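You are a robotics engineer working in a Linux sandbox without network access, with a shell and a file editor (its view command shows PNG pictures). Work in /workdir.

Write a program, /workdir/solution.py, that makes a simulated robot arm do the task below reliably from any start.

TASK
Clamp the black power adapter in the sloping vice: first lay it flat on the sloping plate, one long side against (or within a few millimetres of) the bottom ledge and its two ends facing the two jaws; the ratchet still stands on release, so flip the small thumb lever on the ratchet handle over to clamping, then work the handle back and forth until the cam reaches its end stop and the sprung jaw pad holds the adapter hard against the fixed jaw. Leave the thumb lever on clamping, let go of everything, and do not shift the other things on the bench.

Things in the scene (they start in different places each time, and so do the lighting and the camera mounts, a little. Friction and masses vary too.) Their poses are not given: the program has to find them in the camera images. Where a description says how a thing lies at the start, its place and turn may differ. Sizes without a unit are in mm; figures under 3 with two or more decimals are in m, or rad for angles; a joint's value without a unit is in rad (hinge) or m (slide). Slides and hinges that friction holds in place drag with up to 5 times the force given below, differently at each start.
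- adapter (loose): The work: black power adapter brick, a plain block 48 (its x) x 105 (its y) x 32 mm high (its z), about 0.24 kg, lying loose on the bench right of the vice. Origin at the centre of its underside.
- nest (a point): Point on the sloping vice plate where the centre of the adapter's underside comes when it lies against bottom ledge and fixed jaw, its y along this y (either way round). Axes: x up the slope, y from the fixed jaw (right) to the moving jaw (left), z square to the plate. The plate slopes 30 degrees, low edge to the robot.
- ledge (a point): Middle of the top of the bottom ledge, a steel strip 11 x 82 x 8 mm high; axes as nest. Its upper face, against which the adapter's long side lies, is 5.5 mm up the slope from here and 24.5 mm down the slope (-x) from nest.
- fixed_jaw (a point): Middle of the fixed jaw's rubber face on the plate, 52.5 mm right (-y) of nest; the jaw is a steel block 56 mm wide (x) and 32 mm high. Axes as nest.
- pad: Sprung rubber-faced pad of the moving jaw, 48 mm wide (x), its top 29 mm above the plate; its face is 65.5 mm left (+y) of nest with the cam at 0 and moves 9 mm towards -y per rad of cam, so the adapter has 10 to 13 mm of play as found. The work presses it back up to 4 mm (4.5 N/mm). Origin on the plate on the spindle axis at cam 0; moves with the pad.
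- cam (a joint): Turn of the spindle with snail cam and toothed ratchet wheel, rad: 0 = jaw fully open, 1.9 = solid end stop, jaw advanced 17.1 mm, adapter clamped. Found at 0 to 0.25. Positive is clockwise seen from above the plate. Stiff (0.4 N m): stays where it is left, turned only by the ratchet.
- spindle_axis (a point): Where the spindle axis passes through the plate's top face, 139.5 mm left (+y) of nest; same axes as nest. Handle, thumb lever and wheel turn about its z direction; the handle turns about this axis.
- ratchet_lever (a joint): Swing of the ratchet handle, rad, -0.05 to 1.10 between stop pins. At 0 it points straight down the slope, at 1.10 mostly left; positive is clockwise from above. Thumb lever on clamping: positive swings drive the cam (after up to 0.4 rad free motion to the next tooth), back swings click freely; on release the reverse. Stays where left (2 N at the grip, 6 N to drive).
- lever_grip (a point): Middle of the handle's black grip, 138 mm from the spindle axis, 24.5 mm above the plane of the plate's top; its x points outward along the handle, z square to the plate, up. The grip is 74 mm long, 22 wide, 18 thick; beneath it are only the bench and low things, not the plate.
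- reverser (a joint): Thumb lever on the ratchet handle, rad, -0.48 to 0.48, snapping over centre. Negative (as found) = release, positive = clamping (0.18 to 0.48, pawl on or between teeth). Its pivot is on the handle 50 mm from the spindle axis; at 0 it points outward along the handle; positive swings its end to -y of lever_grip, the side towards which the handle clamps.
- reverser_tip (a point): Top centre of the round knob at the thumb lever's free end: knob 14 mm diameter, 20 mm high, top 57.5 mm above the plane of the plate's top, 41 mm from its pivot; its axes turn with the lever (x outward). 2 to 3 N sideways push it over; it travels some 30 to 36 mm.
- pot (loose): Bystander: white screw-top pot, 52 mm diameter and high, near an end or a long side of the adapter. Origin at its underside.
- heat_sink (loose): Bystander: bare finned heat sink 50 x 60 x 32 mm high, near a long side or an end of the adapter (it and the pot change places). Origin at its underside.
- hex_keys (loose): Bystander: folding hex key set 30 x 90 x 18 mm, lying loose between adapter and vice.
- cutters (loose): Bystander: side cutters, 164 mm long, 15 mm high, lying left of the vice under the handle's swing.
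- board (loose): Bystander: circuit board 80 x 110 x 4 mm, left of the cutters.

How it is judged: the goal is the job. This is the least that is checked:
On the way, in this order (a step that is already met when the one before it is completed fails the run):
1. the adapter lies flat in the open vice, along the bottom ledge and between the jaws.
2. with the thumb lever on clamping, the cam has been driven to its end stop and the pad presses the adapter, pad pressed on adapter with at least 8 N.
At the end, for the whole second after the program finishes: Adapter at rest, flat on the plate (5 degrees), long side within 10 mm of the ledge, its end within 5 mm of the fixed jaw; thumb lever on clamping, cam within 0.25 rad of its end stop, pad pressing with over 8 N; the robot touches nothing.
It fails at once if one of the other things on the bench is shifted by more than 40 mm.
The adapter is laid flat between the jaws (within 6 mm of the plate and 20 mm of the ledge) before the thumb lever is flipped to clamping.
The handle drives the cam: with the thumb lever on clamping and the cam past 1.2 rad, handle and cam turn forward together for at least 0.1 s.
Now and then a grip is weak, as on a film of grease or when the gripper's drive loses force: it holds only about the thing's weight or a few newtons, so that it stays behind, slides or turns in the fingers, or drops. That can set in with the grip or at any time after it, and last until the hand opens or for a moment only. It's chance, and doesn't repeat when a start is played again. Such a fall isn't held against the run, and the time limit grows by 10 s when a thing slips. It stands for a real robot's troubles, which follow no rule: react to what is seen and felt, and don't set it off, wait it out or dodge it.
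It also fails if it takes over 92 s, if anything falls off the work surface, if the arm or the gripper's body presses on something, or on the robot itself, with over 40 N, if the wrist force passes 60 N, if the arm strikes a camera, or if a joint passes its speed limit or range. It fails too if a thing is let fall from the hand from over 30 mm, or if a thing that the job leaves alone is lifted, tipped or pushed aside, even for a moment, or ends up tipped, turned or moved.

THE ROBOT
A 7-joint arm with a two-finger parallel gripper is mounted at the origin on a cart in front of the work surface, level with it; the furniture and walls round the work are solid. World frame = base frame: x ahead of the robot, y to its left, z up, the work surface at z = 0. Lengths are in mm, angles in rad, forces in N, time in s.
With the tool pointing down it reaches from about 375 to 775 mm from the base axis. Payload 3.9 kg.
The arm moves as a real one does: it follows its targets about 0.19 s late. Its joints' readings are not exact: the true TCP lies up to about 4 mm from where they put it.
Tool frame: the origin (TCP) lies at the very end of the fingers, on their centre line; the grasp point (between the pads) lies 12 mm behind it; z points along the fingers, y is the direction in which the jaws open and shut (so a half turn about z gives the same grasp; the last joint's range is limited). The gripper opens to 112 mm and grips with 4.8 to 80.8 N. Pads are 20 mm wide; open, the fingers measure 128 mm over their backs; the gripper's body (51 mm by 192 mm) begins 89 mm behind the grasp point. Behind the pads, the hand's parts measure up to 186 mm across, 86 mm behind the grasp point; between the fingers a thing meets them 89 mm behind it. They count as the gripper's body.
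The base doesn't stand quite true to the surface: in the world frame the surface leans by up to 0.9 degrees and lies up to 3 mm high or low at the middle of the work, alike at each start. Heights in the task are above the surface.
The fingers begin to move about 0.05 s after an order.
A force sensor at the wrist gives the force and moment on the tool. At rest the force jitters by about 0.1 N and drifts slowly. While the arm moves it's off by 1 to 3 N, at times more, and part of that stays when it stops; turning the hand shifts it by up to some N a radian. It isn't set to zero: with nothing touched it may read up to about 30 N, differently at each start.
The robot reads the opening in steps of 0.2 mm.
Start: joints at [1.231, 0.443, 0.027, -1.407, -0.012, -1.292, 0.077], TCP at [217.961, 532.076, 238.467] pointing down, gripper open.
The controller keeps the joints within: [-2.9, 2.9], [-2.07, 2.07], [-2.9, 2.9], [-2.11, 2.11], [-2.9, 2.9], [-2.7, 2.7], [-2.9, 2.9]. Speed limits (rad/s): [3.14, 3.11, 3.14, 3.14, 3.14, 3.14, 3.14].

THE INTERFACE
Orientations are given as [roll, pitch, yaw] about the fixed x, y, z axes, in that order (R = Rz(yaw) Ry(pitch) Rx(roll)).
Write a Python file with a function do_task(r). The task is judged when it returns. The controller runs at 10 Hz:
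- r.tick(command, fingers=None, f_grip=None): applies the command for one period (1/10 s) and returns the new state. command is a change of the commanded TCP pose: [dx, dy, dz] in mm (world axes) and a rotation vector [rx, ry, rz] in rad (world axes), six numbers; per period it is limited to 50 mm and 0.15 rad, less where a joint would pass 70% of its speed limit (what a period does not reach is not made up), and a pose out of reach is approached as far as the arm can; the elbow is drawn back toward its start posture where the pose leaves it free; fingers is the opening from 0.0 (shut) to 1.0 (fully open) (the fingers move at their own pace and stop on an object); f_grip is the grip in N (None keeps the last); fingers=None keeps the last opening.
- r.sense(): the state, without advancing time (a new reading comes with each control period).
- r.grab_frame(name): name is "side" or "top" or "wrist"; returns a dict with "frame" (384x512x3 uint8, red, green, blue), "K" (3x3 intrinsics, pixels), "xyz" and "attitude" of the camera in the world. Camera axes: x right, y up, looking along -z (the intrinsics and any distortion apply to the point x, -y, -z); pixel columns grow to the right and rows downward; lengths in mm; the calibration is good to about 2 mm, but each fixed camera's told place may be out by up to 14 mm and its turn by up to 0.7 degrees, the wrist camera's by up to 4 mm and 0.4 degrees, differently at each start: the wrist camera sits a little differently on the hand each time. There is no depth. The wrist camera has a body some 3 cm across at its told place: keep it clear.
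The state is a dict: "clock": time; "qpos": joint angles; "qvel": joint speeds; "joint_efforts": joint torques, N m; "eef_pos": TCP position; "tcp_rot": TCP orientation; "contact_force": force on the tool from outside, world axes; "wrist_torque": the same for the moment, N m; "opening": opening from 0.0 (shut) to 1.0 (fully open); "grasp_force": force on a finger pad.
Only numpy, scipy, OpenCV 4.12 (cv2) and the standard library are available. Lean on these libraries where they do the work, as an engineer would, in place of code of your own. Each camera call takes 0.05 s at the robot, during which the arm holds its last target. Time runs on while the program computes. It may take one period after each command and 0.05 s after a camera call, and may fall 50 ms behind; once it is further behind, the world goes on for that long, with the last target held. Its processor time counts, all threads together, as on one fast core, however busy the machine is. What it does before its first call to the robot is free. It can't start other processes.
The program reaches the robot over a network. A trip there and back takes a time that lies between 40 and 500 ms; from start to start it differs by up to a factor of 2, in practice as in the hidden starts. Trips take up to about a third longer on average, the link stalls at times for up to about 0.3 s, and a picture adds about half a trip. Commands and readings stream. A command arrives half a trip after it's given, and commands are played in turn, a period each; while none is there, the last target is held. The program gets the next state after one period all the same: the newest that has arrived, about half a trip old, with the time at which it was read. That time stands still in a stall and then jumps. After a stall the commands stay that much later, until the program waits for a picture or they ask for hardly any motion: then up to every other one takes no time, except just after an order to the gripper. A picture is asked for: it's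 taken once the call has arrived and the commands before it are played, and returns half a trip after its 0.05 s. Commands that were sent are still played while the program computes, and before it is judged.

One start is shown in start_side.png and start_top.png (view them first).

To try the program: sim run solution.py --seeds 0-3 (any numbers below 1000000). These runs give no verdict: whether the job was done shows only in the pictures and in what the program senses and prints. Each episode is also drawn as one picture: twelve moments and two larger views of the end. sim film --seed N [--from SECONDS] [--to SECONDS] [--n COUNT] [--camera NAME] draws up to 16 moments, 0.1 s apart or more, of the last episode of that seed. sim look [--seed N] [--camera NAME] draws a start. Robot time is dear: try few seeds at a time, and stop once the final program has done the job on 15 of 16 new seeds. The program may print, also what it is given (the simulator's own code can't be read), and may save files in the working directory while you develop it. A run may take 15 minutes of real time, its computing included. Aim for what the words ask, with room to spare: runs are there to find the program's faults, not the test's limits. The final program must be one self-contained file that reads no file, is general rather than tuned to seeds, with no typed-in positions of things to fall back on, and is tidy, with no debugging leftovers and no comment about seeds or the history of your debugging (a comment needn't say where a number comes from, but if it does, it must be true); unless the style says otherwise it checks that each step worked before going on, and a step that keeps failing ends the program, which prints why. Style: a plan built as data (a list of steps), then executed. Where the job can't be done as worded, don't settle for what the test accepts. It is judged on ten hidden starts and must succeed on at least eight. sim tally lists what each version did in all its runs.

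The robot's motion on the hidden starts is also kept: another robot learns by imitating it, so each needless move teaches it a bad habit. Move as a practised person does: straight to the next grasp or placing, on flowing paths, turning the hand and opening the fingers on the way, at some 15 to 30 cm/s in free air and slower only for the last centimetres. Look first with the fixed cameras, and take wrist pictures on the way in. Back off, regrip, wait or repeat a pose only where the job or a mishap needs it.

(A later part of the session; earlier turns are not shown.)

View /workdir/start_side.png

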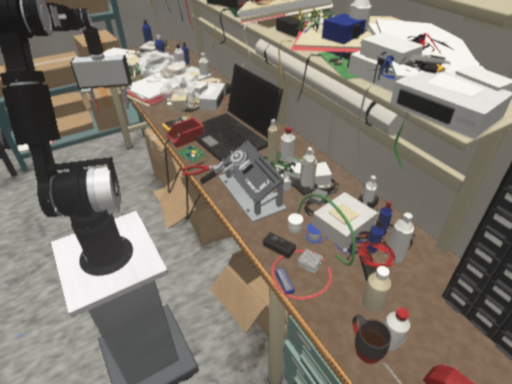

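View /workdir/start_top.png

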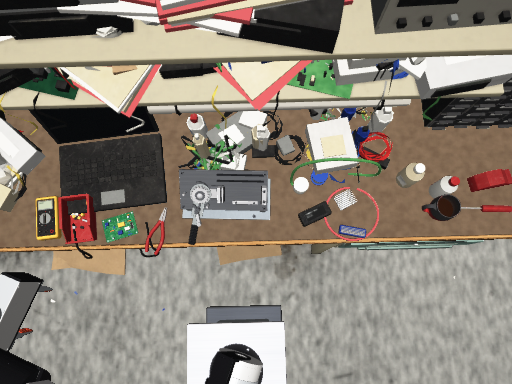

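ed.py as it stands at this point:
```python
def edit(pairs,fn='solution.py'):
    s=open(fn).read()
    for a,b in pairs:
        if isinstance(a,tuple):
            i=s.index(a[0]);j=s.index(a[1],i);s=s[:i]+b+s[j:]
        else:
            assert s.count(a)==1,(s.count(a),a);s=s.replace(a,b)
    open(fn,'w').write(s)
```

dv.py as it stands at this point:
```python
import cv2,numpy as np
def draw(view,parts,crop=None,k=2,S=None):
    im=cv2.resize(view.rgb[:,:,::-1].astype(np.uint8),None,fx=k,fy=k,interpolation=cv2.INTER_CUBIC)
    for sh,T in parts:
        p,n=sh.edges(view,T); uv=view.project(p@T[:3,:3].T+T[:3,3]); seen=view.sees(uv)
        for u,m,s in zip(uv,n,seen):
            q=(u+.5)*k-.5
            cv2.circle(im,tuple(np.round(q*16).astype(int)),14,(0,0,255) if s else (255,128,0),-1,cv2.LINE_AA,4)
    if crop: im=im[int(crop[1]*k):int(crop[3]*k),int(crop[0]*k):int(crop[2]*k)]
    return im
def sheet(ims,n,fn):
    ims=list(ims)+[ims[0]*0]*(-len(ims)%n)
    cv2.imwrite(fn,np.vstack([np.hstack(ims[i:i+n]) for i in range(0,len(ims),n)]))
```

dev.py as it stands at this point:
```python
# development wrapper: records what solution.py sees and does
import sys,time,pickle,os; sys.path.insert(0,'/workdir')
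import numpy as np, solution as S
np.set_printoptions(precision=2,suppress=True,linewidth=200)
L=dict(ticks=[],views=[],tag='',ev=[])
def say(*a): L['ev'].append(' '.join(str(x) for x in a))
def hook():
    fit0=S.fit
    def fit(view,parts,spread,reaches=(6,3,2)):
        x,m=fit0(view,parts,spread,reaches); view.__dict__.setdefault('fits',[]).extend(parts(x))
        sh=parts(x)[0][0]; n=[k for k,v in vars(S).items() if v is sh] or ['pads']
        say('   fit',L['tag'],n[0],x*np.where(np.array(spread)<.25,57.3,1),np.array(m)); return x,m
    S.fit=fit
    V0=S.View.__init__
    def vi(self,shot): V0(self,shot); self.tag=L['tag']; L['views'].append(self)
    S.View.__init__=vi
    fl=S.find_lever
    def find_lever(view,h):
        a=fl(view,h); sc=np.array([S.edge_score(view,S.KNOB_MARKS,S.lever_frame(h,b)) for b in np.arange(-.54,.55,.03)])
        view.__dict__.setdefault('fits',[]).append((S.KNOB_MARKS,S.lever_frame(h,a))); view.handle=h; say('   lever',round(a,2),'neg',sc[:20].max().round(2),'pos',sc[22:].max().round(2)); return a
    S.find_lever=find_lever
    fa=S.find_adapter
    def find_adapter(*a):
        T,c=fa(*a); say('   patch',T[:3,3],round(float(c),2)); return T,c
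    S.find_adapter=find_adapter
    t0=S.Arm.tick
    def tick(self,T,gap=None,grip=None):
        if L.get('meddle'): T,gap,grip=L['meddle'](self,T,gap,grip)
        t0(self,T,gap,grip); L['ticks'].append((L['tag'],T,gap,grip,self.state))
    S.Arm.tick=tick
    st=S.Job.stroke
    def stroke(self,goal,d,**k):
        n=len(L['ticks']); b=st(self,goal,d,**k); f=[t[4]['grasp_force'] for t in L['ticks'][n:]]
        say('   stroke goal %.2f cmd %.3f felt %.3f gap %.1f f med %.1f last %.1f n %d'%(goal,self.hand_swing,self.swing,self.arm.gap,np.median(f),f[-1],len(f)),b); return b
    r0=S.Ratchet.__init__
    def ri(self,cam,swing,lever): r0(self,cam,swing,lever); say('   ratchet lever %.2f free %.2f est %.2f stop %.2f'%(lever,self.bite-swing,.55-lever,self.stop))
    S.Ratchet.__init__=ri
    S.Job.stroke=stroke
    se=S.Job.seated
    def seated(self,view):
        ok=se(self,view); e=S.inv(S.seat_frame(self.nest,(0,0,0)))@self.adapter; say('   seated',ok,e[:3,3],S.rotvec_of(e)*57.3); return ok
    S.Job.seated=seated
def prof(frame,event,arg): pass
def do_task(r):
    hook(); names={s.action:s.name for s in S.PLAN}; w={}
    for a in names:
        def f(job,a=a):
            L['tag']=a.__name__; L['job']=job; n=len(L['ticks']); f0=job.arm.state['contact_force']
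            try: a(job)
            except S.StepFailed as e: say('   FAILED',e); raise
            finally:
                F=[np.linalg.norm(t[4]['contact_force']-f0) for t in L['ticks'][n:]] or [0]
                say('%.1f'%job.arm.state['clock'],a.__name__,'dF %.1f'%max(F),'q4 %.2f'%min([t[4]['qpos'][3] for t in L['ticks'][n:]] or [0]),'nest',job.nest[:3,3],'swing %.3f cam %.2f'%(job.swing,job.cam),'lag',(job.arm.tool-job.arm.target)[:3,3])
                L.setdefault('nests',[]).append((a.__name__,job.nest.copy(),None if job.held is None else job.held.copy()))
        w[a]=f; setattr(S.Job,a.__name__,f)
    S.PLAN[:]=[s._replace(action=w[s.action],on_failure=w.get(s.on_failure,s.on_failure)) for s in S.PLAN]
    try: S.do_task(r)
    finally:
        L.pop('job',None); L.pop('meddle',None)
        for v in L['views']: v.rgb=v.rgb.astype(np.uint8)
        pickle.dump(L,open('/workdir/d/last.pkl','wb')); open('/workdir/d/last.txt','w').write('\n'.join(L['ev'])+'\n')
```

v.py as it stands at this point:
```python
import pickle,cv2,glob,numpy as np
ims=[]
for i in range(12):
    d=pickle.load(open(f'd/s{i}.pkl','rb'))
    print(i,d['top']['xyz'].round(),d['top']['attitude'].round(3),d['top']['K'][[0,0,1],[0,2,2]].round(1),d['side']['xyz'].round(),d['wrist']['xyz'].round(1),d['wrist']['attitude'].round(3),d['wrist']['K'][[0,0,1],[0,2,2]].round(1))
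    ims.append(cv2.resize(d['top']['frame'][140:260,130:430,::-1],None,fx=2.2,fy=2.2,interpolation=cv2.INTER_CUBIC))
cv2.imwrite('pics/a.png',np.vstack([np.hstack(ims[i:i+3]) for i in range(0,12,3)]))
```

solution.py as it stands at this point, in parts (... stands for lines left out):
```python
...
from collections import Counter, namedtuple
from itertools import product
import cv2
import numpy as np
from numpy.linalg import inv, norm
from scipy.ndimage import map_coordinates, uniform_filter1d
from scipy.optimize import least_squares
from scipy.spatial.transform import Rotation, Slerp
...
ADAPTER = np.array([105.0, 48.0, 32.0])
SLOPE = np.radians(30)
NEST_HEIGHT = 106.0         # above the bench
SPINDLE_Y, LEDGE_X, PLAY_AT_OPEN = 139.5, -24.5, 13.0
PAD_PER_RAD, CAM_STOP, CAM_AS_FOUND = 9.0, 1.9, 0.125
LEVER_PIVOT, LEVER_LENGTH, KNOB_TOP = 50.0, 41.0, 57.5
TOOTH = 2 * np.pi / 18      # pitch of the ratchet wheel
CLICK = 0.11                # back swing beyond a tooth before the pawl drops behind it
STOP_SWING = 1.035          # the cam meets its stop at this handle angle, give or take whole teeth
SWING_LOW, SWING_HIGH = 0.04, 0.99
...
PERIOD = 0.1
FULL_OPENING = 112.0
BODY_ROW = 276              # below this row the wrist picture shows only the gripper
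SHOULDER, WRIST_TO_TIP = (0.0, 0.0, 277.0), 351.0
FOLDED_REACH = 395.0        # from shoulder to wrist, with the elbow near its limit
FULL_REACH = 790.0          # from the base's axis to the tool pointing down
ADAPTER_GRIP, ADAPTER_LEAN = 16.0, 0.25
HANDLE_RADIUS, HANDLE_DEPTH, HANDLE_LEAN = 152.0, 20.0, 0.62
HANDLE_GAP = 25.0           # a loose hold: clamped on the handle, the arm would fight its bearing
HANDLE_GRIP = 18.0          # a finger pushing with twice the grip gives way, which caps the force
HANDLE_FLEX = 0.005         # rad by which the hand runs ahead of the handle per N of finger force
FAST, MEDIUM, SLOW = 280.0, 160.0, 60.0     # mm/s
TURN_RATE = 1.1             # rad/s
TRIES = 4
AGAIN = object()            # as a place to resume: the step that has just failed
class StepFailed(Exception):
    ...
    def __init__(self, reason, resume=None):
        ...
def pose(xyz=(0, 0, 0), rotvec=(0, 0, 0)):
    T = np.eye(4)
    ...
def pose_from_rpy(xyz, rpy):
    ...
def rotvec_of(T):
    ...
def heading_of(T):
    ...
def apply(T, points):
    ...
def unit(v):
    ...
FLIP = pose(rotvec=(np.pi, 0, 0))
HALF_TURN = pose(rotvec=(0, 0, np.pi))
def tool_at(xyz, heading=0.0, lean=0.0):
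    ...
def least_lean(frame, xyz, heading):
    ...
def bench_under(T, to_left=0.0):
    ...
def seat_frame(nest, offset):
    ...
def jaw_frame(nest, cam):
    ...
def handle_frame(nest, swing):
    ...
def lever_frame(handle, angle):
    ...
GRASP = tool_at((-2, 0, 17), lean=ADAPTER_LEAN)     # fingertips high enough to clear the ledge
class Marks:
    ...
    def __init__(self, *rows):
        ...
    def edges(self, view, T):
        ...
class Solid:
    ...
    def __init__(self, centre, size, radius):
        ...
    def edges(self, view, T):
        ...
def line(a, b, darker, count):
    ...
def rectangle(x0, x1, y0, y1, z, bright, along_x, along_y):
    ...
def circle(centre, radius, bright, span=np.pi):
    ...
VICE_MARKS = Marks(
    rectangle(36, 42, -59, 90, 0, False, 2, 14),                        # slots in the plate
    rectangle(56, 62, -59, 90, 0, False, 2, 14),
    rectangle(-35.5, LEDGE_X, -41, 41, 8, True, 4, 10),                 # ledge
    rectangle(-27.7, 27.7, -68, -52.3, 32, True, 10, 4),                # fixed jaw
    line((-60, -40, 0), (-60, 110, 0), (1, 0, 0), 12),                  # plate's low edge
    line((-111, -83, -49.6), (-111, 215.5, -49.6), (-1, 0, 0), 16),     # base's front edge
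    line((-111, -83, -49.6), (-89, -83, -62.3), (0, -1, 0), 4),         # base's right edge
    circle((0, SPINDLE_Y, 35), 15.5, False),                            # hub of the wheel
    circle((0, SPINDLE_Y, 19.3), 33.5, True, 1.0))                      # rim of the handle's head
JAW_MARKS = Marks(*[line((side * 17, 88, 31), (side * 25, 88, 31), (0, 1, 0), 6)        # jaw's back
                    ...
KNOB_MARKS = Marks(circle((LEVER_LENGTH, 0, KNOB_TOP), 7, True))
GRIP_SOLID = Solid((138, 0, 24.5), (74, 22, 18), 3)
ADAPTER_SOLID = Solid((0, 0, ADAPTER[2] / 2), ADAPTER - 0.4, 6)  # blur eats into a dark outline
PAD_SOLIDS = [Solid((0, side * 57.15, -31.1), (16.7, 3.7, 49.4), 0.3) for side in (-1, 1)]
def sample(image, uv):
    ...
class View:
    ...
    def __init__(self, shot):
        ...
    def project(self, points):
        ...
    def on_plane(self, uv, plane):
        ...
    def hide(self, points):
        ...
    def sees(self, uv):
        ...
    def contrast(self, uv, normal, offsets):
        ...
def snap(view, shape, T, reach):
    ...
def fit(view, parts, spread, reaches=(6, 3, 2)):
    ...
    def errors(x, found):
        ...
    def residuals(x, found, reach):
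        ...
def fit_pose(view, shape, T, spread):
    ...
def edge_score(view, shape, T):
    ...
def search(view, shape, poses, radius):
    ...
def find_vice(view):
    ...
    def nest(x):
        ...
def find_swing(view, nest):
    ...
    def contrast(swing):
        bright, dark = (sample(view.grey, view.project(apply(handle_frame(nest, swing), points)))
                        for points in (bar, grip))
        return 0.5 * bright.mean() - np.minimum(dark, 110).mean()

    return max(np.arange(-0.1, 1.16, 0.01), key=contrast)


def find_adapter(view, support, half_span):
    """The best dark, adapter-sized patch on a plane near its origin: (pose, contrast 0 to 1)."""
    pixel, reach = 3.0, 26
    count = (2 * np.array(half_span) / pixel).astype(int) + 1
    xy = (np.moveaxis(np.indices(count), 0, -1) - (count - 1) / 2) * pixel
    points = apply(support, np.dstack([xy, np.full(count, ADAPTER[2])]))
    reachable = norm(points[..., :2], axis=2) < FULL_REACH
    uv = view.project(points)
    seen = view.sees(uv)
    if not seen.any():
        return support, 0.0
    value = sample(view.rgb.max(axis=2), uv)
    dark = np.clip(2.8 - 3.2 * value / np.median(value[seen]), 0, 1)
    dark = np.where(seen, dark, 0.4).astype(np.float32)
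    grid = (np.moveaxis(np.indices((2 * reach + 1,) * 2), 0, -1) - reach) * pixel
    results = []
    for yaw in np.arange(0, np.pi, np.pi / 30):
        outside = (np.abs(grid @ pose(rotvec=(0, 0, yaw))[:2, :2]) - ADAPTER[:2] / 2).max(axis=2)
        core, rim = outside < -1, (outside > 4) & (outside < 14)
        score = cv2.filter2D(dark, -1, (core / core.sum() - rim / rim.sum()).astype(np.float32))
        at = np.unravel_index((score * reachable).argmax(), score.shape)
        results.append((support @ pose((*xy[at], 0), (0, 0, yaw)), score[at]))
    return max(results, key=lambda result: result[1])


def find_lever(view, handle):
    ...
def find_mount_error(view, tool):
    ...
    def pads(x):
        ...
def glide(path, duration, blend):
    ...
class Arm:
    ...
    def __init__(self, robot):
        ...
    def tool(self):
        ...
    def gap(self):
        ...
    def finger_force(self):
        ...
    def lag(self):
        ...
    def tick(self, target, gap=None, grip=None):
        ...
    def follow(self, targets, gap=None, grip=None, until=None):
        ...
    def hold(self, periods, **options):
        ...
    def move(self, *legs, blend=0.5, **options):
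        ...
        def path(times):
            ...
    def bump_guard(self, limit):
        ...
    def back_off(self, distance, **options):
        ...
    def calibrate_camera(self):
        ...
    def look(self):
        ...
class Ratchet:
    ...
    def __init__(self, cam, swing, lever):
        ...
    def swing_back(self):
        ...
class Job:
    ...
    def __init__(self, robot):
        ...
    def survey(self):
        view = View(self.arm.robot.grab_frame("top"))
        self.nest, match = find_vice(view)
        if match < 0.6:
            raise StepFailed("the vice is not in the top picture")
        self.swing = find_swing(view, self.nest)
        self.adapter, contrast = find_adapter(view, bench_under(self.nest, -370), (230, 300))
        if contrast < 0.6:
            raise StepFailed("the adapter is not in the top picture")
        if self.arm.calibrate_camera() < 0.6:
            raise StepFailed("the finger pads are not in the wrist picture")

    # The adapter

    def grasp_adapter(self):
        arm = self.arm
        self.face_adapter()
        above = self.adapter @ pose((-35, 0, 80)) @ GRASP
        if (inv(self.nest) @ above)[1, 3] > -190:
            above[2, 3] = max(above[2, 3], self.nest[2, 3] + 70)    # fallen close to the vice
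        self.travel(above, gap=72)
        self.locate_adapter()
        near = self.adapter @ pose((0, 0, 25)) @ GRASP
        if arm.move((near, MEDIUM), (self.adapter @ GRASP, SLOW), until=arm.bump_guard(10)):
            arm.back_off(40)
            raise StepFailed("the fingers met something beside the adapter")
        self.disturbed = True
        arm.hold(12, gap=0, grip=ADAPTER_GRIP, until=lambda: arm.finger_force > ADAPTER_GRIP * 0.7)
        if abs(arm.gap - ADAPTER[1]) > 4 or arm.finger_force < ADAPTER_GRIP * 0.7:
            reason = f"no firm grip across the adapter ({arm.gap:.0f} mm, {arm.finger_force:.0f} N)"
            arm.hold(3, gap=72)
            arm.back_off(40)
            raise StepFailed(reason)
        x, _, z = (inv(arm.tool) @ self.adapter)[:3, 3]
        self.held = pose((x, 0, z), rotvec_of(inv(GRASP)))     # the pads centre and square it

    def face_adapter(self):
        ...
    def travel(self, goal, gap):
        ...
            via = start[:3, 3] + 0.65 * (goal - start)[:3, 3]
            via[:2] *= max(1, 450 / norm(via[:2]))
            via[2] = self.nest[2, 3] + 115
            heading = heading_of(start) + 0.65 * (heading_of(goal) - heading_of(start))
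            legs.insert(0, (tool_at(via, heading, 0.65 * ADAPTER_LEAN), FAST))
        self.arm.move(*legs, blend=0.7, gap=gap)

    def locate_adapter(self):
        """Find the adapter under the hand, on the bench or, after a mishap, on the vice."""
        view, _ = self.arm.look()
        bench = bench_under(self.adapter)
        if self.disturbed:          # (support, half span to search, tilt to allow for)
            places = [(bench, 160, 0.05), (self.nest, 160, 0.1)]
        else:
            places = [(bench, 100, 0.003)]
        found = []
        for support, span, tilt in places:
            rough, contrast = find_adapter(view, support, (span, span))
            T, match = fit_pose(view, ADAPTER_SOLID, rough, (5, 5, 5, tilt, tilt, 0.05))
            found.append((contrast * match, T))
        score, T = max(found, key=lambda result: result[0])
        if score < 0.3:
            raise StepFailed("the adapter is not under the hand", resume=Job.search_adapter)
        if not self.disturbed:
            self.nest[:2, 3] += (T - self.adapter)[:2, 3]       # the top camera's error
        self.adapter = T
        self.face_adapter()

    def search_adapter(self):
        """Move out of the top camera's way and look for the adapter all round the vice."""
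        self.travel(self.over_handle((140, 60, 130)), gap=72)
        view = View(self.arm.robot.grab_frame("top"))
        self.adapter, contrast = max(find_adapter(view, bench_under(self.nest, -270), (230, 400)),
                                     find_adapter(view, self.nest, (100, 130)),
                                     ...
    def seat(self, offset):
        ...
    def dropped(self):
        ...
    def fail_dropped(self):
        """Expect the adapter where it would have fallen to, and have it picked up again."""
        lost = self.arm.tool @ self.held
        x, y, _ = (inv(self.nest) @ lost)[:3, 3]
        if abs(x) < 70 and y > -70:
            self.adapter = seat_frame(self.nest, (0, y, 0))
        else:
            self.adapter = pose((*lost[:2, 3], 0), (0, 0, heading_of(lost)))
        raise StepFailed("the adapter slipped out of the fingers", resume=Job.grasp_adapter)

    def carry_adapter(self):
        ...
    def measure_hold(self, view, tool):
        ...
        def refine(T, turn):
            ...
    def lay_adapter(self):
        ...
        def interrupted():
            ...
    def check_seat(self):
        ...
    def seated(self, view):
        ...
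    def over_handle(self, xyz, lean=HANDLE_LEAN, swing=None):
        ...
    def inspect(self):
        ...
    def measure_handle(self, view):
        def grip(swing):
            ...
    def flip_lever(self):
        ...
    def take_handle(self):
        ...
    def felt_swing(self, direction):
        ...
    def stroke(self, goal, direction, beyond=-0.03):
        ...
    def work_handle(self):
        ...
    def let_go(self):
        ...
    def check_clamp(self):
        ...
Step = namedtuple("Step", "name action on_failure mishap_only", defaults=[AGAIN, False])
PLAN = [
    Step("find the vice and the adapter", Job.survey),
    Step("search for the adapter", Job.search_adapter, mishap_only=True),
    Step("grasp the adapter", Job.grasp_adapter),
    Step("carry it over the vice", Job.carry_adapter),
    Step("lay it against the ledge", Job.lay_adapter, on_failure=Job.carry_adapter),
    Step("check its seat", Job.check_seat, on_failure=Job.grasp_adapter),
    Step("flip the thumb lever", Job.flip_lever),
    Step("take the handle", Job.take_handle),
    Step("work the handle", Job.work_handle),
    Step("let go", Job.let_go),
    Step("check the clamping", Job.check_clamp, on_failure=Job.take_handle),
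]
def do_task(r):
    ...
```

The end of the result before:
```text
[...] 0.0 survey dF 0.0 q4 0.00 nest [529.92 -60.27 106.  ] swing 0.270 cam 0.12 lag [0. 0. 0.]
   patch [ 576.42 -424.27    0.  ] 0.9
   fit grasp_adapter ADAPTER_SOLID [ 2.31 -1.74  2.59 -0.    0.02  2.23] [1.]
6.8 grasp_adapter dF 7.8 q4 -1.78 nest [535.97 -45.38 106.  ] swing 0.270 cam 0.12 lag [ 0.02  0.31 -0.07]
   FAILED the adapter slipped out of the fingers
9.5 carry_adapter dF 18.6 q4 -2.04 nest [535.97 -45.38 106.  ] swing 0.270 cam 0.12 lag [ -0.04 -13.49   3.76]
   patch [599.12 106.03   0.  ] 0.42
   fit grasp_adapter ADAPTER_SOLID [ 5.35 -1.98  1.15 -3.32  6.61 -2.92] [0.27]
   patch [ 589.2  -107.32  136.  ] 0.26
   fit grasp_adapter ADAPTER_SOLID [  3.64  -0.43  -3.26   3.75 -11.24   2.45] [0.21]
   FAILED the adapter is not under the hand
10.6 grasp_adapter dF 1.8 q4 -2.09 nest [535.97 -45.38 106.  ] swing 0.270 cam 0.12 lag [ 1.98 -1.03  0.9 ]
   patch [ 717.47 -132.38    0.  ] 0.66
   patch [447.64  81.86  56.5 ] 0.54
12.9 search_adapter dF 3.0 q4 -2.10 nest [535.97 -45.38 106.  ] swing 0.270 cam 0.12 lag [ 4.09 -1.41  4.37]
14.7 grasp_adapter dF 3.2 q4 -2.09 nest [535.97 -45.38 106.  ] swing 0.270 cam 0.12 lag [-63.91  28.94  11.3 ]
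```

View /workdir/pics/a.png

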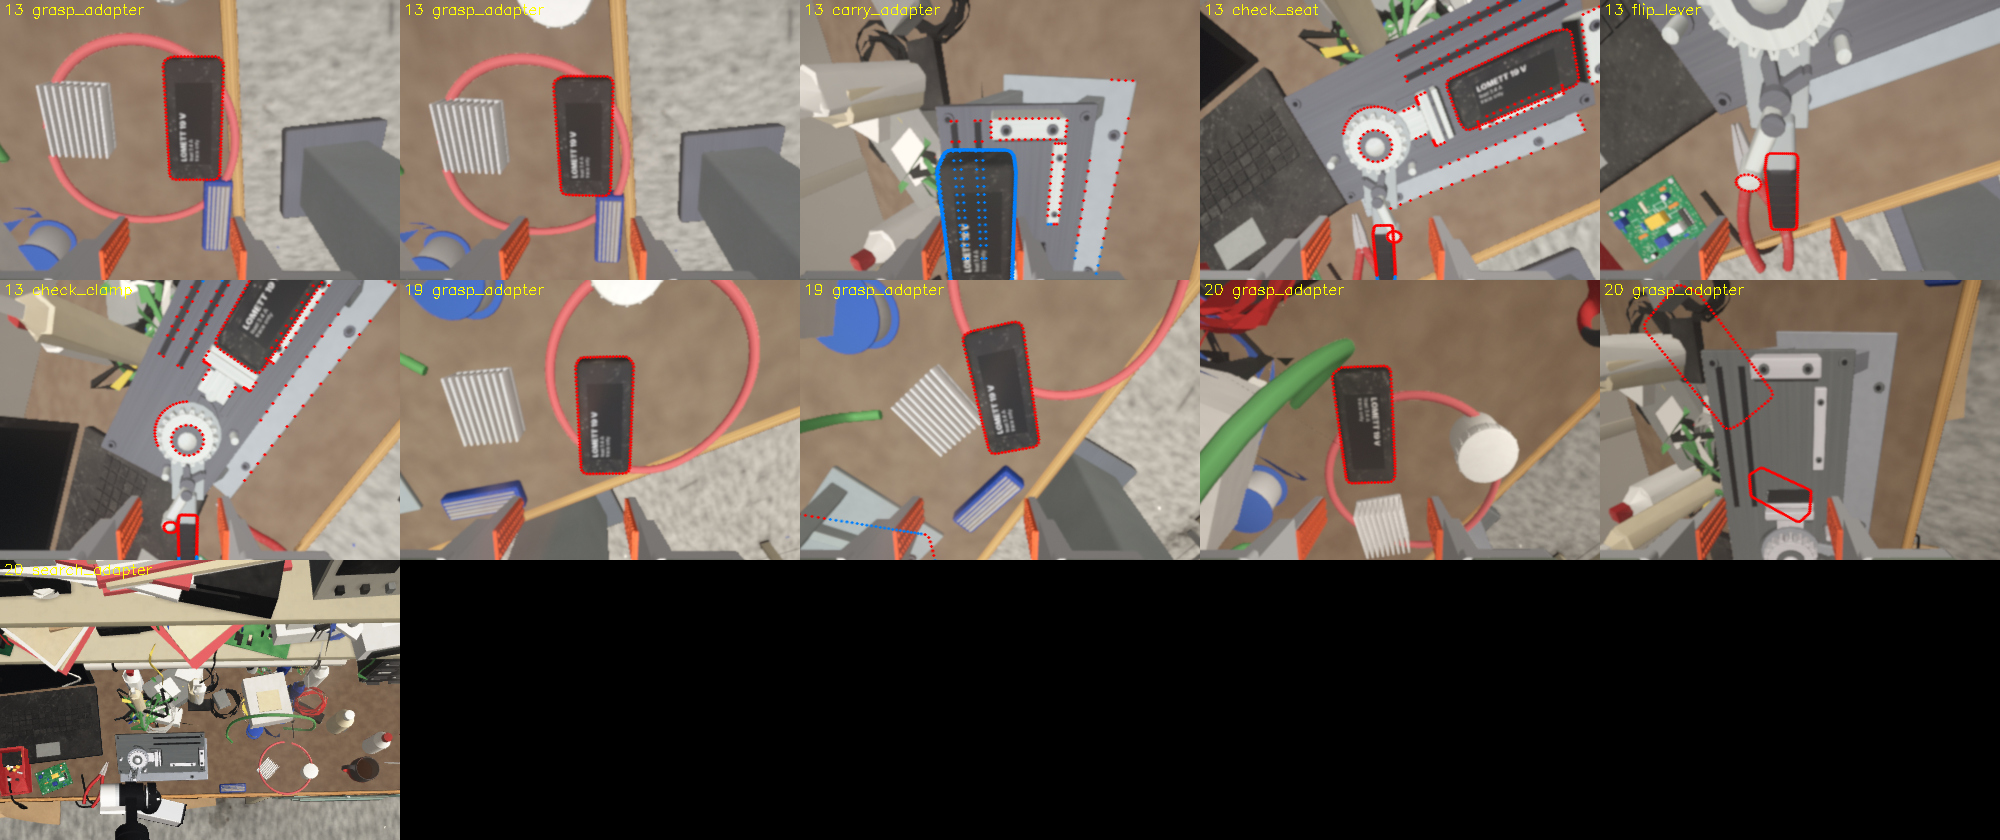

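```bash
cd /workdir; sim film --seed 20 --from 8.6 --to 10.8 --n 12 --camera side
```

```text
picture: /workdir/pics/part_0_20.png
```

View /workdir/pics/part_0_20.png

View /workdir/pics/film_45_20.png

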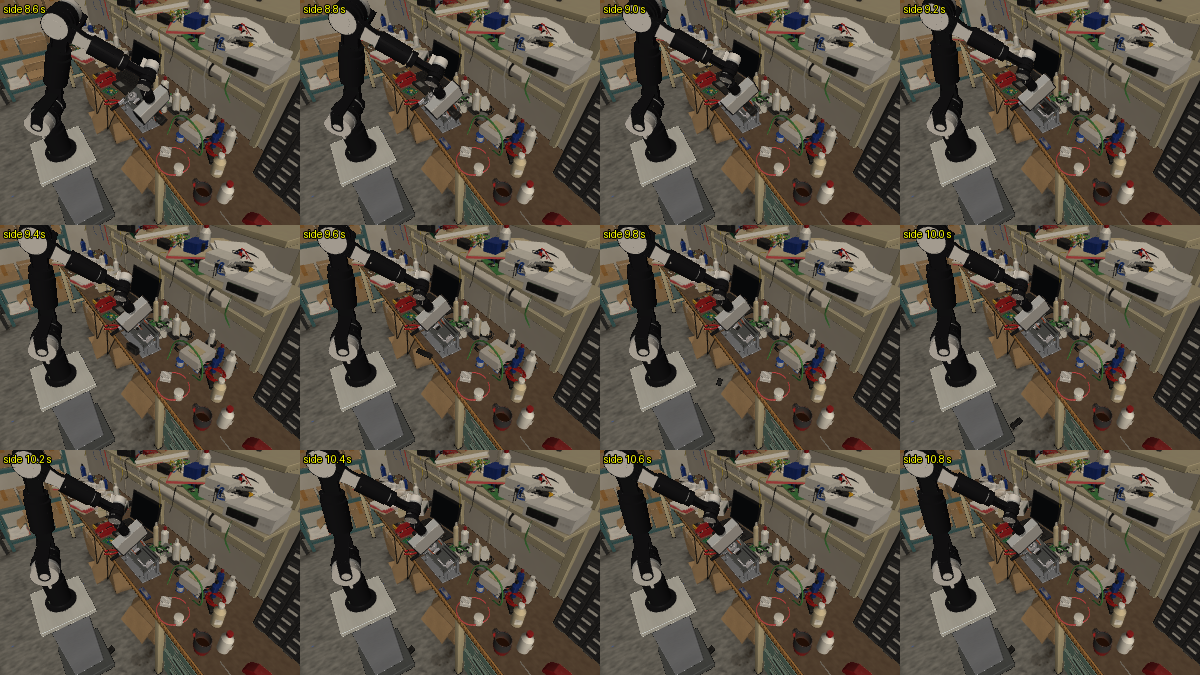

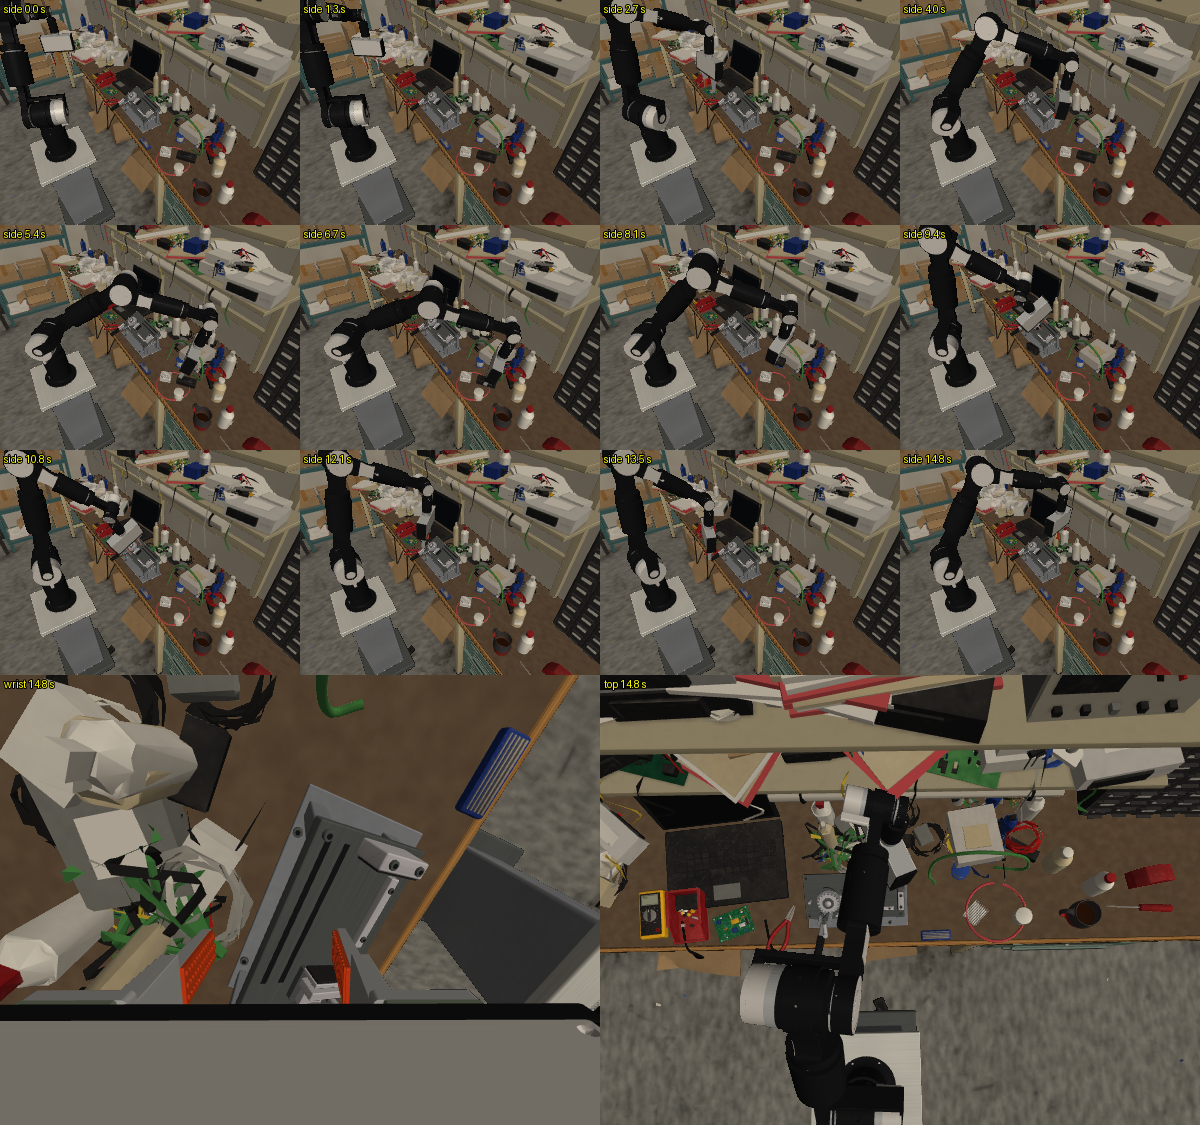

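```bash
cd /workdir; python3 - <<'E'
from ed import edit
edit([
("def find_adapter(view, support, half_span):","def find_dark_patch(view, support, half_span):"),
("def find_lever",'''def find_adapter(view, supports, half_span):
    """The adapter lying on one of the supporting planes: (pose, confidence from 0 to 1)."""
    results = []
    for support in supports:
        rough, contrast = find_dark_patch(view, support, half_span)
        T, match = fit_pose(view, ADAPTER_SOLID, rough, (5, 5, 4, 0.003, 0.003, 0.05))
        results.append((T, contrast * match))
        if match < 0.85:                            # it may lie propped up on something
            T, match = fit_pose(view, ADAPTER_SOLID, T, (5, 5, 6, 0.1, 0.1, 0.05))
            results.append((T, contrast * (match - 0.1)))
    return max(results, key=lambda result: result[1])


def find_finger_room(view, adapter):
    """Where along the adapter, and how far open, the fingers come down on bare bench.

    The other things are grey, white or blue against the brown bench.
    Returns (shift, gap, share of the fingers' footprint that is not bare).
    """
    red, green, blue = np.moveaxis(cv2.GaussianBlur(view.rgb, (0, 0), 1) + 1, 2, 0)
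    view.hide(apply(adapter, ADAPTER_SOLID.points * 1.06))
    around = view.project(apply(adapter, list(product(range(-90, 91, 6), range(-90, 91, 6), [0]))))
    bench = np.percentile(sample(blue / red, around[view.sees(around)]), 25)
    things = view.clear * (blue / red > 1.22 * bench) * (green < 1.2 * np.maximum(red, blue))

    def covered(shift, gap):
        footprint = [(shift + x, side * (gap / 2 + y), 17) for side in (-1, 1)
                     for x in range(-14, 17, 3) for y in range(0, 11, 2)]
        return sample(things, view.project(apply(adapter, footprint))).mean()

    choices = [(shift, gap, covered(shift, gap)) for shift in range(-28, 29, 7) for gap in (72, 64, 57)]
    return min(choices, key=lambda c: c[2] + 0.0005 * abs(c[0]) - 0.0006 * c[1])


def find_lever'''),
("""        self.adapter, contrast = find_adapter(view, bench_under(self.nest, -370), (230, 300))
        if contrast < 0.6:""","""        self.adapter, confidence = find_adapter(view, [bench_under(self.nest, -370)], (230, 300))
        if confidence < 0.5:"""),
(("        self.locate_adapter()","            arm.back_off(40)\n            raise StepFailed(\"the fingers met"),'''        view, _ = arm.look()
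        self.locate_adapter(view)
        on_bench = self.adapter[2, 3] < 30
        shift, gap, covered = find_finger_room(view, self.adapter) if on_bench else (0, 66, 0)
        if self.disturbed and covered > 0.08:
            raise StepFailed("there is no room for the fingers beside the adapter")
        near, down = (self.adapter @ pose((shift, 0, z)) @ GRASP for z in (28, 0))
        if arm.move((near, MEDIUM), (down, SLOW), gap=gap, until=arm.bump_guard(10)):
'''),
("            arm.hold(3, gap=72)\n","            arm.hold(3, gap=gap)\n"),
(("    def locate_adapter","    def seat("),'''    def locate_adapter(self, view):
        """Find the adapter under the hand: on the bench or, after a mishap, on the vice."""
        bench = bench_under(self.adapter)
        if self.disturbed:
            T, confidence = find_adapter(view, [bench, self.nest], (160, 160))
        else:
            T, confidence = find_adapter(view, [bench], (100, 100))
        if confidence < 0.35:
            raise StepFailed("the adapter is not under the hand", resume=Job.search_adapter)
        if not self.disturbed:
            self.nest[:2, 3] += (T - self.adapter)[:2, 3]       # the top camera's error
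        self.adapter = T
        self.face_adapter()

    def search_adapter(self):
        """Move out of the top camera's way and look for the adapter all round the vice."""
        self.travel(self.over_handle((140, 60, 130)), gap=72)
        view = View(self.arm.robot.grab_frame("top"))
        self.adapter, confidence = max(find_adapter(view, [bench_under(self.nest, -270)], (230, 400)),
                                       find_adapter(view, [self.nest], (100, 130)),
                                       key=lambda result: result[1])
        if confidence < 0.55:
            raise StepFailed("the adapter is nowhere to be seen lying flat")

'''),
])
edit([("    t0=S.Arm.tick","""    fr=S.find_finger_room
    def room(*a):
        o=fr(*a); say('   room',o); return o
    S.find_finger_room=room
    t0=S.Arm.tick""")],'dev.py')
E
cat > t8.py <<'E'
import pickle,glob; from solution import *; from dv import *
np.set_printoptions(precision=2,suppress=True,linewidth=200);ims=[]
for fn in sorted(glob.glob('d/r*.pkl')):
    L=pickle.load(open(fn,'rb'))
    for v in L['views']:
        v.rgb=v.rgb.astype(np.float32)
        if v.tag=='grasp_adapter':
            T0=v.fits[0][1];A,c=find_adapter(v,[bench_under(T0),L['nests'][0][1]],(160,160));o=find_finger_room(v,A) if c>.35 else None;print(fn,A[:3,3],round(c,2),o)
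        if v.tag=='search_adapter':
            N=L['nests'][0][1];print('search',find_adapter(v,[bench_under(N,-270)],(230,400))[1],find_adapter(v,[N],(100,130))[1])
o=[]
for i in range(32):
    v=View(pickle.load(open(f'd/s{i}.pkl','rb'))['top']);N,m=find_vice(v);o.append(find_adapter(v,[bench_under(N,-370)],(230,300))[1])
print(np.array(o))
v=pickle.load(open('d/r13.pkl','rb'))['views'][4];cv2.imwrite('pics/a.png',draw(v,v.fits[-2:-1],(160,120,320,290),5))
E
python3 t8.py
```

View /workdir/pics/a.png

```text
d/r1.pkl [ 473.98 -524.1     1.1 ] 0.89 (0, 72, np.float32(0.0))
d/r12.pkl [ 547.83 -332.38    1.57] 0.89 (0, 72, np.float32(0.0))
d/r13.pkl [ 450.41 -417.43    0.99] 0.87 (7, 64, np.float32(0.0))
d/r13.pkl [ 450.38 -417.57    1.32] 0.87 (0, 64, np.float32(0.0))
d/r18.pkl [ 535.8  -445.34    1.51] 0.91 (0, 72, np.float32(0.0))
d/r19.pkl [ 490.37 -347.49    0.07] 0.9 (0, 72, np.float32(0.0))
d/r19.pkl [ 502.98 -299.34    0.91] 0.89 (-28, 57, np.float32(0.007575758))
d/r2.pkl [ 490.65 -480.6     0.61] 0.9 (0, 72, np.float32(0.0))
d/r20.pkl [ 576.47 -421.38    2.58] 0.9 (0, 72, np.float32(0.0))
d/r20.pkl [611.68 101.05  -8.99] 0.11 None
search 0.33111879229545593 0.23519420862197876
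d/r26.pkl [ 492.45 -475.92    1.13] 0.85 (0, 72, np.float32(0.0))
d/r8.pkl [ 479.85 -507.58    0.48] 0.92 (0, 72, np.float32(0.0))
[0.97 0.95 0.98 0.97 0.97 0.94 0.96 0.96 0.96 0.96 0.97 0.98 0.97 0.91 0.97 0.96 0.97 0.97 0.97 0.97 0.87 0.97 0.92 0.98 0.97 0.96 0.97 0.97 0.98 0.96 0.93 0.96]
```

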